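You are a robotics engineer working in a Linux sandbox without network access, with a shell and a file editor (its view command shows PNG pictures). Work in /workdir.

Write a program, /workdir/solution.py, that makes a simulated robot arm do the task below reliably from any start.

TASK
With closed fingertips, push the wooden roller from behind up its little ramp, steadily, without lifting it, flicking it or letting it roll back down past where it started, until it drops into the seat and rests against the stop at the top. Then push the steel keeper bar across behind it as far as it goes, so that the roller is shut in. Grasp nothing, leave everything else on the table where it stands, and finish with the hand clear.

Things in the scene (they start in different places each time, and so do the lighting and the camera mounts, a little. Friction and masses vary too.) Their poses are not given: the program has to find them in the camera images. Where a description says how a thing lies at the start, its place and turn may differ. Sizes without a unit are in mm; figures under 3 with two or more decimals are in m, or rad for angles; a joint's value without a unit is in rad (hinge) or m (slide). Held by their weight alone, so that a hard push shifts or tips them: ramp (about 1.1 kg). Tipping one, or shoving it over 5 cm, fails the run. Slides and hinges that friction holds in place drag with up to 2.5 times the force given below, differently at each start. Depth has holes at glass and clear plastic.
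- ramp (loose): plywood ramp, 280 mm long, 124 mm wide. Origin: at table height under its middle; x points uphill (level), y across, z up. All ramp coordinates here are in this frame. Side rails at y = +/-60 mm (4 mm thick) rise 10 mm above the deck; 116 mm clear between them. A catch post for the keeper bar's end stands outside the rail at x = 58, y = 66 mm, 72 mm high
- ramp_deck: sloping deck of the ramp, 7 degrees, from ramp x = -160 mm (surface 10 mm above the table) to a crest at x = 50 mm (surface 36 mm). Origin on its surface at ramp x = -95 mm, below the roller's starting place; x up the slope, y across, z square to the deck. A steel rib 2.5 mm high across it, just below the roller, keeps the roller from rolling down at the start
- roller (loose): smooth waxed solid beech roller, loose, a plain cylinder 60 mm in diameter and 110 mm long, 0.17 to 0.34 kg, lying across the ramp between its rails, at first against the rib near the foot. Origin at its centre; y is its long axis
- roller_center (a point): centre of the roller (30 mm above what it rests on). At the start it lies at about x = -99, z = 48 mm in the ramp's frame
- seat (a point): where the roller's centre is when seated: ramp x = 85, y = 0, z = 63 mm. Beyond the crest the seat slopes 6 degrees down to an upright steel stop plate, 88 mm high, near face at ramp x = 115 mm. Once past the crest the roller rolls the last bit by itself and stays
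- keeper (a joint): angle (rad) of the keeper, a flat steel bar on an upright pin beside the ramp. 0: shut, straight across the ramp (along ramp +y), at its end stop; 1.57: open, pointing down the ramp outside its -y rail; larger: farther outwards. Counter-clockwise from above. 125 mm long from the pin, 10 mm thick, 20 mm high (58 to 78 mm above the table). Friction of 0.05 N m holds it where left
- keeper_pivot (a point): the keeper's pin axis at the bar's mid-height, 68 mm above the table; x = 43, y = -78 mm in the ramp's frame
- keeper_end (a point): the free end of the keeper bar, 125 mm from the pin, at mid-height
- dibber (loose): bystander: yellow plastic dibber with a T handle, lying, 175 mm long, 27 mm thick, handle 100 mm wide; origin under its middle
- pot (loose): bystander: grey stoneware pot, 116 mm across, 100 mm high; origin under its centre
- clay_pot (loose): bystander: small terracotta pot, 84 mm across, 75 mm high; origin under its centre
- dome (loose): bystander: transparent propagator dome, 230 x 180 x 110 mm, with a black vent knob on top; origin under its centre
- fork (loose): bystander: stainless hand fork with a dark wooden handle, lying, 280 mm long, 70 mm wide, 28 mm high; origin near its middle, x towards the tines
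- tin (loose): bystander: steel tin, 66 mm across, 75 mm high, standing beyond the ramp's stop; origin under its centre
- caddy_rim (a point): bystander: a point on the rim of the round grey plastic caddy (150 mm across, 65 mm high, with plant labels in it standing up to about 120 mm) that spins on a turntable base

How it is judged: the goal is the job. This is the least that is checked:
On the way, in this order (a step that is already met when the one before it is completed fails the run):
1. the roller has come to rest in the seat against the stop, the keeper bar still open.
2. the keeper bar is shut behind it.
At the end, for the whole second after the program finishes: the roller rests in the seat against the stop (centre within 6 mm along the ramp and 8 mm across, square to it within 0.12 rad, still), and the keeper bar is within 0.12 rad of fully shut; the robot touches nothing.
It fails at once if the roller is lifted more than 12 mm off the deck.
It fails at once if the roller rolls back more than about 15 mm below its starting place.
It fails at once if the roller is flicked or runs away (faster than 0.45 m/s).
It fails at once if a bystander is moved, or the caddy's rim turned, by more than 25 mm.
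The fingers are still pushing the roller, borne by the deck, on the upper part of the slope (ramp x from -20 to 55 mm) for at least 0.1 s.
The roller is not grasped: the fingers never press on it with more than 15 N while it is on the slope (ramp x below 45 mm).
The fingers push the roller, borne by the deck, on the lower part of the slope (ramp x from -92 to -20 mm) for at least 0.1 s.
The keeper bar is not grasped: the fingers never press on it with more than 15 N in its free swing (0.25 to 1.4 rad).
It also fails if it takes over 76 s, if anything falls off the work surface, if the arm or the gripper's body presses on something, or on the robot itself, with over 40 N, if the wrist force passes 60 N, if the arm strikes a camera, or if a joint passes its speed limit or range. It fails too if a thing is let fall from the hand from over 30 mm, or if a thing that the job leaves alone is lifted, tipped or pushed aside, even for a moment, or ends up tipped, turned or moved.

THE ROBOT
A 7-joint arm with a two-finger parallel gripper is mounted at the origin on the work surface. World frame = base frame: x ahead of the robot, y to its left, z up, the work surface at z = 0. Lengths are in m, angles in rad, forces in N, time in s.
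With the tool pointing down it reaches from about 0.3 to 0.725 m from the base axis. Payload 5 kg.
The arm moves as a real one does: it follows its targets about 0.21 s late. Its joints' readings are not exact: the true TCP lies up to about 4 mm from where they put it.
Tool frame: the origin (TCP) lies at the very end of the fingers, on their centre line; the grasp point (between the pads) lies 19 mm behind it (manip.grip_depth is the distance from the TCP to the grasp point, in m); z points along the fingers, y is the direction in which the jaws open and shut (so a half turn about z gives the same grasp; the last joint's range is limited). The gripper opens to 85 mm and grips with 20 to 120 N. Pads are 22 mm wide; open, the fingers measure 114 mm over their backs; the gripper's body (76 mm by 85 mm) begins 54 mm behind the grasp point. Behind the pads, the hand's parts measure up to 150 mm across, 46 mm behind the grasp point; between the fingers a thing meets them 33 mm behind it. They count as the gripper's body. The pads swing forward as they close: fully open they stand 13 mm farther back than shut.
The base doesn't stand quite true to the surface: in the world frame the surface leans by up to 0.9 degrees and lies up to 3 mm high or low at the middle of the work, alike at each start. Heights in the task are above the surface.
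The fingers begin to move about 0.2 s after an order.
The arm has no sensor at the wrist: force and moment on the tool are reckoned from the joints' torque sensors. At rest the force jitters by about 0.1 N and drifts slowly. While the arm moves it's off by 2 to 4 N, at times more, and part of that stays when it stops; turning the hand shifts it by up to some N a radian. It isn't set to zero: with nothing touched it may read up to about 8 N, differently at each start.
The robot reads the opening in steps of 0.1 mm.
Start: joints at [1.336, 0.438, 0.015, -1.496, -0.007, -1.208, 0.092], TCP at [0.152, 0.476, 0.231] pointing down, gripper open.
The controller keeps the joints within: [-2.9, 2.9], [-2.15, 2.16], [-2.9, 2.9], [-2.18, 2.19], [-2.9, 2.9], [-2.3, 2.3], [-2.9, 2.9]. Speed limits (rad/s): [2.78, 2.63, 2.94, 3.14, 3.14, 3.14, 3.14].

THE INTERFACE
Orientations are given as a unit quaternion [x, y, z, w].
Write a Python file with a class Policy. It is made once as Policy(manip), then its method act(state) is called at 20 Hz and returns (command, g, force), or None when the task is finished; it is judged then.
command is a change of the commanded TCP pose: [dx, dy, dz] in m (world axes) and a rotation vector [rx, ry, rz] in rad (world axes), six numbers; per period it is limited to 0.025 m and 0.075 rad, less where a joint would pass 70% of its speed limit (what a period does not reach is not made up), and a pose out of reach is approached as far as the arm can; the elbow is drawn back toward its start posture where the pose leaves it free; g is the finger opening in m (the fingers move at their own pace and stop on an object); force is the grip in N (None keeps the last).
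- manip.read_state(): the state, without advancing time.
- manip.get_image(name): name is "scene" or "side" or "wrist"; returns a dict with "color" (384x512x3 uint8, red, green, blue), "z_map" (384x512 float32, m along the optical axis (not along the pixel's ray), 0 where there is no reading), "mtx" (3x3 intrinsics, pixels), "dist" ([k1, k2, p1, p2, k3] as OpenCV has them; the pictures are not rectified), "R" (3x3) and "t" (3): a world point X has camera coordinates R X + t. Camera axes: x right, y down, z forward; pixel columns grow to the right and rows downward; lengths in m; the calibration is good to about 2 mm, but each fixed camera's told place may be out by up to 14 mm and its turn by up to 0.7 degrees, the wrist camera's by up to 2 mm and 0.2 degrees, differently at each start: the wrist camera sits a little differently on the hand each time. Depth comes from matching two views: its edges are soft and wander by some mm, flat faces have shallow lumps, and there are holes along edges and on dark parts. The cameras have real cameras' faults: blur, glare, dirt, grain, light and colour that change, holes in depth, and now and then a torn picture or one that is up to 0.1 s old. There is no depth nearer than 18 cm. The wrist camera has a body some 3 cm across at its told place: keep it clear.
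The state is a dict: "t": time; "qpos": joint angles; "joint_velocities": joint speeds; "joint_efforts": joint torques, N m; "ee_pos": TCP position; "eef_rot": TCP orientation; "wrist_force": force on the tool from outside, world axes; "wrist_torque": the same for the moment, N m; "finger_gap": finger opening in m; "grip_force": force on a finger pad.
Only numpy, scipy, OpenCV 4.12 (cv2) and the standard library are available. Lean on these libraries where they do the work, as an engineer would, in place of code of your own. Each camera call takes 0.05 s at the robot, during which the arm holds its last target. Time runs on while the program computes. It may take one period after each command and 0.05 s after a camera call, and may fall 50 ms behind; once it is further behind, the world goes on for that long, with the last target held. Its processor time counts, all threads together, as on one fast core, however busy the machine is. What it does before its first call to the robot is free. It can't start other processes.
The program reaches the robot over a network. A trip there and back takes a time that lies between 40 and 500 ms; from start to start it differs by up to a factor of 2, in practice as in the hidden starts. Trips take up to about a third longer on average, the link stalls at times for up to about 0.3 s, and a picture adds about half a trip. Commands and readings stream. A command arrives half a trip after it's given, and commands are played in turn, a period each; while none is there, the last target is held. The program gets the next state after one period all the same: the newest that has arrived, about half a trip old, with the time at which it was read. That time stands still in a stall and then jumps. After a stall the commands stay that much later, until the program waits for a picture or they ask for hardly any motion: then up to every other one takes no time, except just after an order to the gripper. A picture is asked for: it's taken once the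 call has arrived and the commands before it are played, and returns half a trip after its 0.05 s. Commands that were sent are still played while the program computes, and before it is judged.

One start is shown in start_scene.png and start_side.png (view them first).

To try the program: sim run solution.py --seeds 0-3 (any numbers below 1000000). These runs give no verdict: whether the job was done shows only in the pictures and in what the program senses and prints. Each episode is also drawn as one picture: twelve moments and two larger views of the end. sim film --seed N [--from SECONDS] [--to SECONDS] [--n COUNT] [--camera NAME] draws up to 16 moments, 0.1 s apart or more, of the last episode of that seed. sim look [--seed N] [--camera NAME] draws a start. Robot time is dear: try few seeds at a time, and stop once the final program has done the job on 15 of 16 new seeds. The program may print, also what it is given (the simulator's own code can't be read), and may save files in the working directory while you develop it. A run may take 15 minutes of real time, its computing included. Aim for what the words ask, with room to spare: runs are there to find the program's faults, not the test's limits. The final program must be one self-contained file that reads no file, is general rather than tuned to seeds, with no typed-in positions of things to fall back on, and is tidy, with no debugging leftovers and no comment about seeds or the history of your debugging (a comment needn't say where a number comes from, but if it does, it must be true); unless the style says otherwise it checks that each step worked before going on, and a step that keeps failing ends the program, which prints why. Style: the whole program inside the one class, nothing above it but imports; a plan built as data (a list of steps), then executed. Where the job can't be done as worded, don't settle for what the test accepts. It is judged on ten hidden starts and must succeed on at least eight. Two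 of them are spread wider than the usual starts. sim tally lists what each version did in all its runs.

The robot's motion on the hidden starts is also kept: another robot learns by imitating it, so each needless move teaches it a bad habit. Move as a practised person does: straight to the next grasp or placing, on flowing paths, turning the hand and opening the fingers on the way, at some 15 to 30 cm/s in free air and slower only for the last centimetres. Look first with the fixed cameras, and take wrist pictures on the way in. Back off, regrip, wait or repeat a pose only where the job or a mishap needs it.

View /workdir/start_scene.png

View /workdir/start_side.png

```bash
cd /workdir; ls -la; sim --help; sim run --help; sim look --help; sim film --help; nproc; python3 -V; python3 -c "import matplotlib"
```

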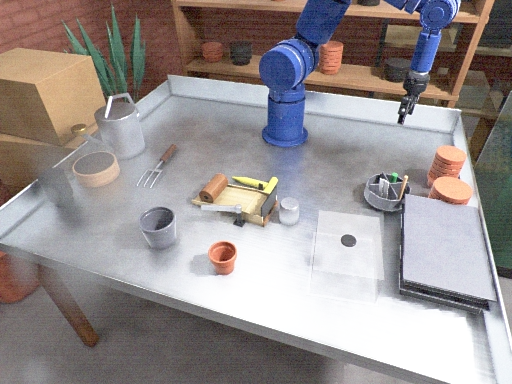

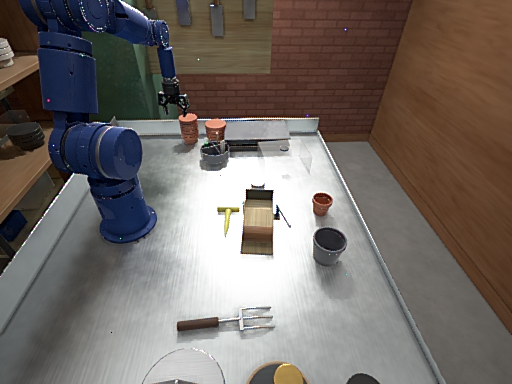

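```text
total 612
drwxr-xr-x  3 agent agent   4096 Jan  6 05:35 .
drwxr-xr-x 23 root  root    4096 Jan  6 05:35 ..
drwxr-xr-x  2 agent agent   4096 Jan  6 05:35 pics
-rw-r--r--  1 agent agent 354356 Jan  1  1970 start_scene.png
-rw-r--r--  1 agent agent 254425 Jan  1  1970 start_side.png
usage: sim [-h] {run,look,film,tally} ...

positional arguments:
  {run,look,film,tally}

options:
  -h, --help            show this help message and exit
usage: sim run [-h] [--seeds SEEDS] [--film] program

positional arguments:
  program

options:
  -h, --help     show this help message and exit
  --seeds SEEDS
  --film
usage: sim look [-h] [--seed SEED] [--camera CAMERA]

options:
  -h, --help       show this help message and exit
  --seed SEED
  --camera CAMERA
usage: sim film [-h] [--seed SEED] [--from START] [--to STOP] [--n N]
                [--camera CAMERA]

options:
  -h, --help       show this help message and exit
  --seed SEED
  --from START
  --to STOP
  --n N
  --camera CAMERA
4
Python 3.13.15
Traceback (most recent call last):
  File "<string>", line 1, in <module>
    import matplotlib
ModuleNotFoundError: No module named 'matplotlib'
```

```bash
cd /workdir; mkdir -p dev data; cat > dev/cap.py <<'E'
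import numpy as np, pickle, time, os
class Policy:
    def __init__(s, manip):
        s.m=manip
        print([a for a in dir(manip) if not a.startswith('_')], manip.grip_depth)
    def act(s, st):
        d={'st':st}
        for n in ['scene','side','wrist']:
            d[n]=s.m.get_image(n); print(n, s.m.read_state()['t'])
        k=0
        while os.path.exists(f'/workdir/data/c{k}.pkl'): k+=1
        pickle.dump(d,open(f'/workdir/data/c{k}.pkl','wb'))
        print(k, st)
        return None
E
sim run dev/cap.py --seeds 0-7; ls data pics; sim look --seed 1 --camera wrist
```

```text
seed 0: ran (1.78 s)
  peaks (forces smoothed over 0.04 s; joint_speed as a share of its limit): {'wrist_N': 0.03, 'joint_speed': 0.0}
  printed:
    ['Unreachable', 'get_image', 'grip_depth', 'read_state'] 0.0187
    scene 0.1167
    side 0.2667
    wrist 0.45
    2 {'t': 0.0, 'qpos': array([ 1.33628248,  0.43814183,  0.01510178, -1.49680368, -0.00671681,
           -1.20801964,  0.09171804]), 'joint_velocities': array([-0.00063488, -0.00023648, -0.00079523, -0.00036008,  0.00038096,
            0.00161149, -0.00034444]), 'joint_efforts': array([  1.24493349, -55.58739562,  -3.20139605,  18.81523628,
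            -0.6403149 ,  -1.29101188,  -0.14749092]), 'ee_pos': array([0.15227379, 0.47584928, 0.23077455]), 'eef_rot': array([ 8.07704643e-01,  5.89586948e-01, -5.38799323e-04,  3.87449919e-04]), 'wrist_force': array([ 2.34016618,  3.29812088, -5.44782387]), 'wrist_torque': array([ 0.41758006, -0.61587031, -0.19564312]), 'grip_force': 0.0, 'finger_gap': 0.085371}
seed 1: ran (1.78 s)
  peaks (forces smoothed over 0.04 s; joint_speed as a share of its limit): {'wrist_N': 0.03, 'joint_speed': 0.0}
  printed:
    ['Unreachable', 'get_image', 'grip_depth', 'read_state'] 0.0187
    scene 0.1167
    side 0.2917
    wrist 0.45
    0 {'t': 0.0, 'qpos': array([ 1.33629402,  0.4381524 ,  0.01508568, -1.49681517, -0.00671355,
           -1.20798911,  0.09169523]), 'joint_velocities': array([-5.40387094e-04,  3.50643400e-06,  4.37676268e-04,  1.98959255e-04,
            4.62081807e-04,  1.12097043e-03, -1.59299176e-04]), 'joint_efforts': array([  1.33772083, -53.74141938,  -2.38423112,  20.67622844,
            -1.12741489,   0.89036372,  -0.16028623]), 'ee_pos': array([0.15227538, 0.4758517 , 0.23076637]), 'eef_rot': array([ 8.07699136e-01,  5.89594497e-01, -5.34484563e-04,  3.86027673e-04]), 'wrist_force': array([ 0.15970366, -3.99954926, -1.42787337]), 'wrist_torque': array([-0.19594509,  0.05385347, -0.20031906]), 'grip_force': 0.0, 'finger_gap': 0.085371}
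seed 2: ran (1.86 s)
  peaks (forces smoothed over 0.04 s; joint_speed as a share of its limit): {'wrist_N': 0.03, 'joint_speed': 0.0}
  printed:
    ['Unreachable', 'get_image', 'grip_depth', 'read_state'] 0.0187
    scene 0.2167
    side 0.375
    wrist 0.525
    1 {'t': 0.0, 'qpos': array([ 1.33630956,  0.4381528 ,  0.01509311, -1.49680476, -0.00672611,
           -1.20797985,  0.09170292]), 'joint_velocities': array([ 0.00041417,  0.00026134,  0.00012723, -0.0008312 ,  0.00038231,
            0.00079124, -0.00035906]), 'joint_efforts': array([ 5.41232080e-01, -5.54236424e+01, -3.76095514e+00,  2.04820154e+01,
           -1.73865167e+00, -6.66805931e-03, -7.02122196e-02]), 'ee_pos': array([0.15227063, 0.47586324, 0.23076975]), 'eef_rot': array([ 8.07693550e-01,  5.89602161e-01, -5.24380755e-04,  3.82880161e-04]), 'wrist_force': array([-0.18569373, -0.82082384, -4.90280794]), 'wrist_torque': array([ 0.18782398,  0.3403339 , -0.06638448]), 'grip_force': 0.0, 'finger_gap': 0.085371}
seed 3: ran (1.85 s)
  peaks (forces smoothed over 0.04 s; joint_speed as a share of its limit): {'wrist_N': 0.03, 'joint_speed': 0.0}
  printed:
    ['Unreachable', 'get_image', 'grip_depth', 'read_state'] 0.0187
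    scene 0.1333
    side 0.325
    wrist 0.5
    3 {'t': 0.0, 'qpos': array([ 1.33629837,  0.43815072,  0.01508158, -1.49680607, -0.00669801,
           -1.20799519,  0.09170656]), 'joint_velocities': array([ 7.68496857e-05,  3.88877957e-04, -3.87567119e-04, -6.80735827e-04,
            6.92288917e-05,  2.37261549e-04, -4.43326821e-04]), 'joint_efforts': array([ 1.32123465e+00, -5.24452224e+01, -2.71972809e+00,  1.79177867e+01,
           -6.08066012e-01, -3.08482658e-01,  1.23994973e-03]), 'ee_pos': array([0.15227055, 0.47585449, 0.23076947]), 'eef_rot': array([ 8.07703939e-01,  5.89587919e-01, -5.36934338e-04,  3.79709300e-04]), 'wrist_force': array([1.8167841 , 0.56166923, 1.28099767]), 'wrist_torque': array([ 0.07780622, -0.1480277 , -0.05848082]), 'grip_force': 0.0, 'finger_gap': 0.085371}
seed 4: ran (1.74 s)
  peaks (forces smoothed over 0.04 s; joint_speed as a share of its limit): {'wrist_N': 0.03, 'joint_speed': 0.0}
  printed:
    ['Unreachable', 'get_image', 'grip_depth', 'read_state'] 0.0187
    scene 0.1083
    side 0.2583
    wrist 0.4083
    4 {'t': 0.0, 'qpos': array([ 1.33629674,  0.43815289,  0.01508985, -1.49679682, -0.00671114,
           -1.20799598,  0.09168151]), 'joint_velocities': array([-0.00017551, -0.00025582, -0.00055671, -0.00020768,  0.00031707,
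            0.00050101, -0.000445  ]), 'joint_efforts': array([ -1.54957069, -53.91755037,  -5.35401092,  20.07083715,
            -2.88674091,   0.63625967,  -0.32510428]), 'ee_pos': array([0.15227283, 0.47585935, 0.23077159]), 'eef_rot': array([ 8.07693468e-01,  5.89602268e-01, -5.31661422e-04,  3.80887619e-04]), 'wrist_force': array([-5.16682663, -0.94972958, -1.26537498]), 'wrist_torque': array([-0.06062699,  0.79713533, -0.29350779]), 'grip_force': 0.0, 'finger_gap': 0.085371}
seed 5: ran (1.99 s)
  peaks (forces smoothed over 0.04 s; joint_speed as a share of its limit): {'wrist_N': 0.03, 'joint_speed': 0.0}
  printed:
    ['Unreachable', 'get_image', 'grip_depth', 'read_state'] 0.0187
    scene 0.1167
    side 0.475
    wrist 0.65
    6 {'t': 0.0, 'qpos': array([ 1.33629924,  0.43814065,  0.01508684, -1.49682367, -0.00670895,
           -1.20801048,  0.09167801]), 'joint_velocities': array([-3.05627599e-04, -5.41678204e-04, -6.35308591e-05, -3.70156631e-04,
            3.54073261e-04, -1.84575085e-04, -8.19670583e-04]), 'joint_efforts': array([  0.4307759 , -54.38057987,  -3.03296916,  21.08588879,
            -0.34501504,   1.5966656 ,   0.79557759]), 'ee_pos': array([0.15226855, 0.47584269, 0.2307692 ]), 'eef_rot': array([ 8.07692676e-01,  5.89603337e-01, -5.42813083e-04,  3.90273095e-04]), 'wrist_force': array([ 0.25566315, -3.69766868, -0.90345604]), 'wrist_torque': array([-1.08319588, -0.25108548,  0.73738072]), 'grip_force': 0.0, 'finger_gap': 0.085371}
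seed 6: ran (1.77 s)
  peaks (forces smoothed over 0.04 s; joint_speed as a share of its limit): {'wrist_N': 0.03, 'joint_speed': 0.0}
  printed:
    ['Unreachable', 'get_image', 'grip_depth', 'read_state'] 0.0187
    scene 0.1167
    side 0.275
    wrist 0.4333
    5 {'t': 0.0, 'qpos': array([ 1.33628144,  0.43813876,  0.01508643, -1.49681102, -0.00672994,
           -1.20798184,  0.09169799]), 'joint_velocities': array([ 5.39337057e-05, -3.06406489e-04, -4.66256278e-04, -1.59877991e-04,
            2.00755125e-04,  4.61525858e-04, -3.83804583e-04]), 'joint_efforts': array([ -1.09541738, -52.62429904,  -5.29416947,  16.72076677,
            -1.55434782,  -1.4286609 ,   0.29446118]), 'ee_pos': array([0.1522878 , 0.47585493, 0.23077535]), 'eef_rot': array([ 8.07701755e-01,  5.89590924e-01, -5.20043543e-04,  3.83461091e-04]), 'wrist_force': array([-1.22626264,  4.76972671,  0.43177379]), 'wrist_torque': array([0.63773369, 0.1388151 , 0.28669752]), 'grip_force': 0.0, 'finger_gap': 0.085371}
seed 7: ran (1.72 s)
  peaks (forces smoothed over 0.04 s; joint_speed as a share of its limit): {'wrist_N': 0.03, 'joint_speed': 0.0}
  printed:
    ['Unreachable', 'get_image', 'grip_depth', 'read_state'] 0.0187
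    scene 0.1167
    side 0.2417
    wrist 0.3833
    7 {'t': 0.0, 'qpos': array([ 1.33628567,  0.43815328,  0.01508397, -1.49682811, -0.00671105,
           -1.20800674,  0.09169738]), 'joint_velocities': array([ 4.05856136e-05,  8.78725326e-05,  2.70269327e-04, -7.30434348e-04,
            3.07359904e-04,  8.83268279e-04, -6.86995686e-04]), 'joint_efforts': array([  1.53769547, -53.18054994,  -2.30371399,  19.99002593,
            -0.66538401,   0.77392325,   0.06236262]), 'ee_pos': array([0.15227652, 0.47583785, 0.23076178]), 'eef_rot': array([ 8.07702919e-01,  5.89589297e-01, -5.46840318e-04,  3.95797344e-04]), 'wrist_force': array([ 1.07750735, -3.27846912,  0.22033155]), 'wrist_torque': array([-0.37116889, -0.11432449,  0.02725697]), 'grip_force': 0.0, 'finger_gap': 0.085371}
8 run
data:
c0.pkl
c1.pkl
c2.pkl
c3.pkl
c4.pkl
c5.pkl
c6.pkl
c7.pkl

pics:
picture: /workdir/pics/look_1.png
```

```bash
cd /workdir; cat > dev/v.py <<'E'
import pickle, numpy as np, cv2
from scipy.spatial.transform import Rotation as Rot
np.set_printoptions(precision=4,suppress=True)
D=[pickle.load(open(f'data/c{k}.pkl','rb')) for k in range(8)]
for n in ['scene','side','wrist']:
    for d in D[:3]:
        im=d[n]; print(n,im['mtx'].ravel(),im['dist'],-im['R'].T@im['t'],im['R'][2], im.keys())
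for d in D:
    im=d['wrist'];R=Rot.from_quat(d['st']['eef_rot']).as_matrix()
    print(R.T@(-im['R'].T@im['t']-d['st']['ee_pos']), (R.T@im['R'].T).ravel())
print(R)
for n in ['scene','side']:
    cv2.imwrite(f'data/{n}.png',np.vstack([np.hstack([d[n]['color'][:,:,::-1] for d in D[i:i+3]]+([D[0]['wrist']['color'][:,:,::-1]] if i==6 else [])) for i in (0,3,6)]))
E
python3 dev/v.py
```

View /workdir/data/scene.png

View /workdir/data/side.png

```text
scene [348.048   0.    253.94    0.    347.568 191.628   0.      0.      1.   ] [-0.0553  0.0612 -0.0003  0.0012 -0.0208] [1.3701 0.3106 0.8582] [-0.7011 -0.2325 -0.6741] dict_keys(['color', 'z_map', 'mtx', 'dist', 'R', 't'])
scene [348.048   0.    253.94    0.    347.568 191.628   0.      0.      1.   ] [-0.0553  0.0612 -0.0003  0.0012 -0.0208] [1.3525 0.3203 0.8519] [-0.7197 -0.2222 -0.6578] dict_keys(['color', 'z_map', 'mtx', 'dist', 'R', 't'])
scene [348.048   0.    253.94    0.    347.568 191.628   0.      0.      1.   ] [-0.0553  0.0612 -0.0003  0.0012 -0.0208] [1.3824 0.2875 0.8652] [-0.7293 -0.2062 -0.6523] dict_keys(['color', 'z_map', 'mtx', 'dist', 'R', 't'])
side [279.648    0.     255.6493   0.     279.648  197.2493   0.       0.
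   1.    ] [0. 0. 0. 0. 0.] [ 0.434  -0.8238  0.8347] [ 0.0504  0.749  -0.6606] dict_keys(['color', 'z_map', 'mtx', 'dist', 'R', 't'])
side [279.648    0.     255.6493   0.     279.648  197.2493   0.       0.
   1.    ] [0. 0. 0. 0. 0.] [ 0.4211 -0.8081  0.8443] [ 0.0795  0.7541 -0.6519] dict_keys(['color', 'z_map', 'mtx', 'dist', 'R', 't'])
side [279.648    0.     255.6493   0.     279.648  197.2493   0.       0.
   1.    ] [0. 0. 0. 0. 0.] [ 0.4173 -0.8205  0.8378] [ 0.0731  0.7413 -0.6672] dict_keys(['color', 'z_map', 'mtx', 'dist', 'R', 't'])
wrist [266.9867   0.     255.5      0.     270.7733 191.5      0.       0.
   1.    ] [-0.0428 -0.001   0.      0.      0.    ] [0.1517 0.5484 0.3733] [-0.0831 -0.2587 -0.9624] dict_keys(['color', 'z_map', 'mtx', 'dist', 'R', 't'])
wrist [266.9867   0.     255.5      0.     270.7733 191.5      0.       0.
   1.    ] [-0.0428 -0.001   0.      0.      0.    ] [0.1517 0.5485 0.3733] [-0.0831 -0.2587 -0.9624] dict_keys(['color', 'z_map', 'mtx', 'dist', 'R', 't'])
wrist [266.9867   0.     255.5      0.     270.7733 191.5      0.       0.
   1.    ] [-0.0428 -0.001   0.      0.      0.    ] [0.1517 0.5484 0.3733] [-0.0831 -0.2587 -0.9624] dict_keys(['color', 'z_map', 'mtx', 'dist', 'R', 't'])
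[ 0.0688 -0.0226 -0.1426] [-0.0003 -0.9627 -0.2704  1.     -0.0002 -0.0003  0.0002 -0.2704  0.9627]
[ 0.0688 -0.0226 -0.1426] [-0.0003 -0.9627 -0.2704  1.     -0.0002 -0.0003  0.0003 -0.2704  0.9627]
[ 0.0688 -0.0226 -0.1426] [-0.0002 -0.9627 -0.2704  1.     -0.0002 -0.0003  0.0002 -0.2704  0.9627]
[ 0.0688 -0.0226 -0.1426] [-0.0003 -0.9627 -0.2704  1.     -0.0002 -0.0003  0.0002 -0.2704  0.9627]
[ 0.0688 -0.0226 -0.1426] [-0.0003 -0.9627 -0.2704  1.     -0.0002 -0.0003  0.0002 -0.2704  0.9627]
[ 0.0688 -0.0226 -0.1426] [-0.0003 -0.9627 -0.2705  1.     -0.0002 -0.0003  0.0003 -0.2705  0.9627]
[ 0.0688 -0.0226 -0.1426] [-0.0003 -0.9627 -0.2704  1.     -0.0002 -0.0003  0.0002 -0.2704  0.9627]
[ 0.0688 -0.0226 -0.1426] [-0.0003 -0.9627 -0.2704  1.     -0.0002 -0.0003  0.0002 -0.2704  0.9627]
[[ 0.3048  0.9524 -0.0004]
 [ 0.9524 -0.3048 -0.0013]
 [-0.0014 -0.     -1.    ]]
```

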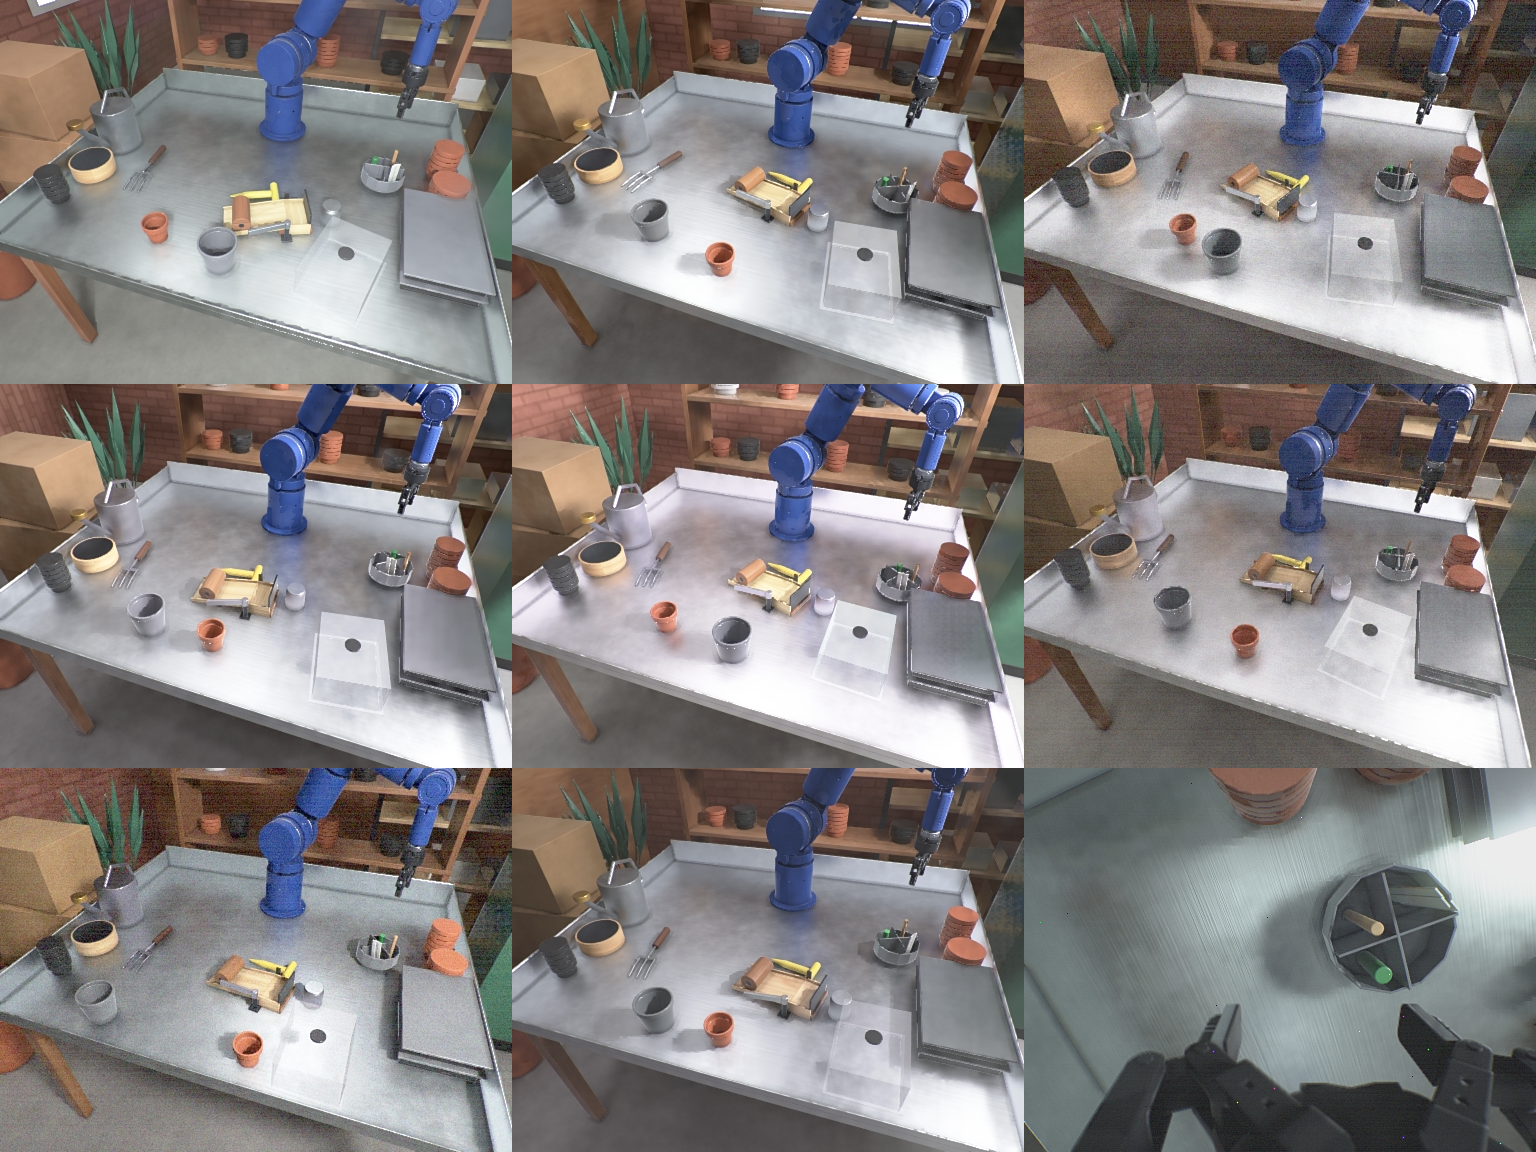

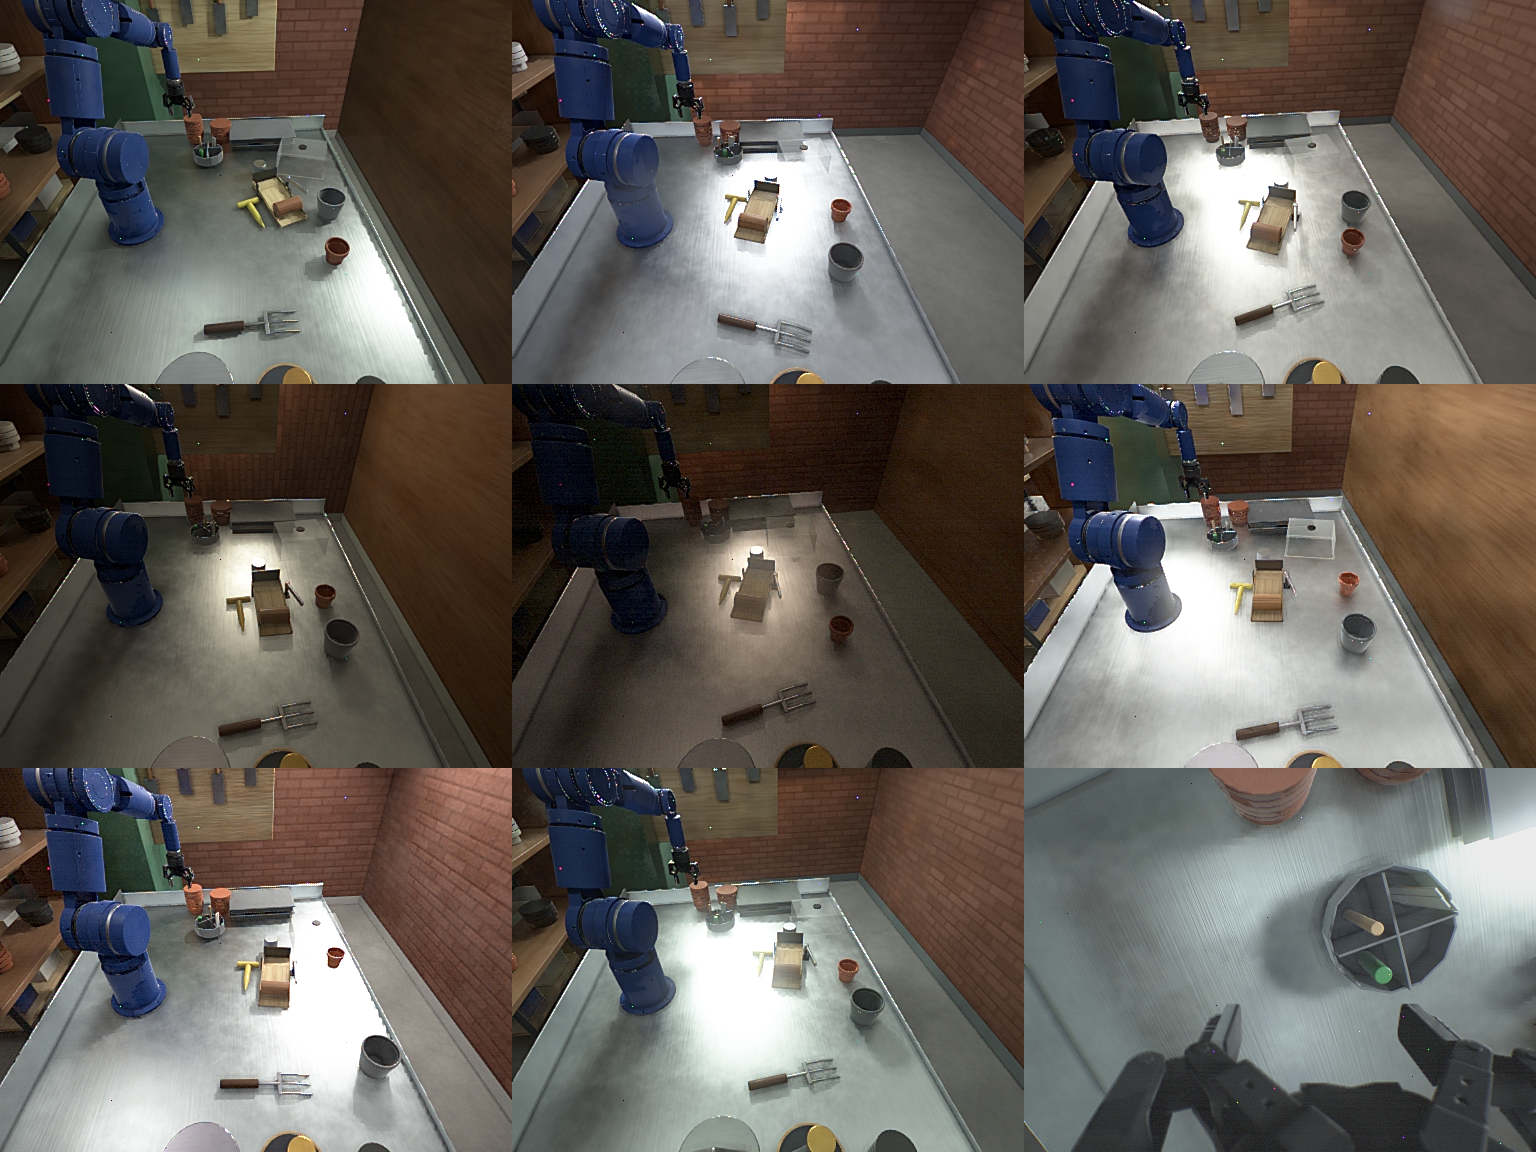

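```bash
cd /workdir; cat > dev/u.py <<'E'
import pickle, numpy as np, cv2
from scipy.spatial.transform import Rotation as Rot
np.set_printoptions(precision=4,suppress=True,linewidth=160)
def cloud(im):
    h,w=im['z_map'].shape
    uv=np.stack(np.meshgrid(np.arange(w),np.arange(h)),-1).reshape(-1,1,2).astype(np.float32)
    n=cv2.undistortPoints(uv,im['mtx'],im['dist']).reshape(-1,2)
    z=im['z_map'].ravel(); ok=z>0
    P=np.c_[n*z[:,None],z][ok]
    return (P-im['t'])@im['R'], im['color'].reshape(-1,3)[ok]
def top(P,C,x0,x1,y0,y1,res,r=1,zmax=.1):
    H=int((x1-x0)/res);W=int((y1-y0)/res)
    a=np.zeros((H,W,3),np.uint8);b=a.copy()
    ok=(P[:,0]>x0)&(P[:,0]<x1)&(P[:,1]>y0)&(P[:,1]<y1)&(P[:,2]<.14)
    P=P[ok];C=C[ok];o=np.argsort(P[:,2]);P=P[o];C=C[o]
    col=cv2.applyColorMap(np.clip((P[:,2]+.01)/(zmax+.01)*255,0,255).astype(np.uint8)[:,None],cv2.COLORMAP_TURBO)[:,0]
    for p,c,k in zip(P,C,col):
        i=int((p[0]-x0)/res);j=int((p[1]-y0)/res)
        a[max(i-r,0):i+r+1,max(j-r,0):j+r+1]=k;b[max(i-r,0):i+r+1,max(j-r,0):j+r+1]=c[::-1]
    return a,b
E
cat > dev/v2.py <<'E'
from u import *
rows=[]
for k in range(4):
    d=pickle.load(open(f'data/c{k}.pkl','rb'))
    r=[]
    for n in ['scene','side']:
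        r+=top(*cloud(d[n]),.3,.8,-.3,.3,.0015)
    rows.append(np.hstack(r))
cv2.imwrite('data/o.png',np.vstack(rows))
E
python3 dev/v2.py
```

View /workdir/data/o.png

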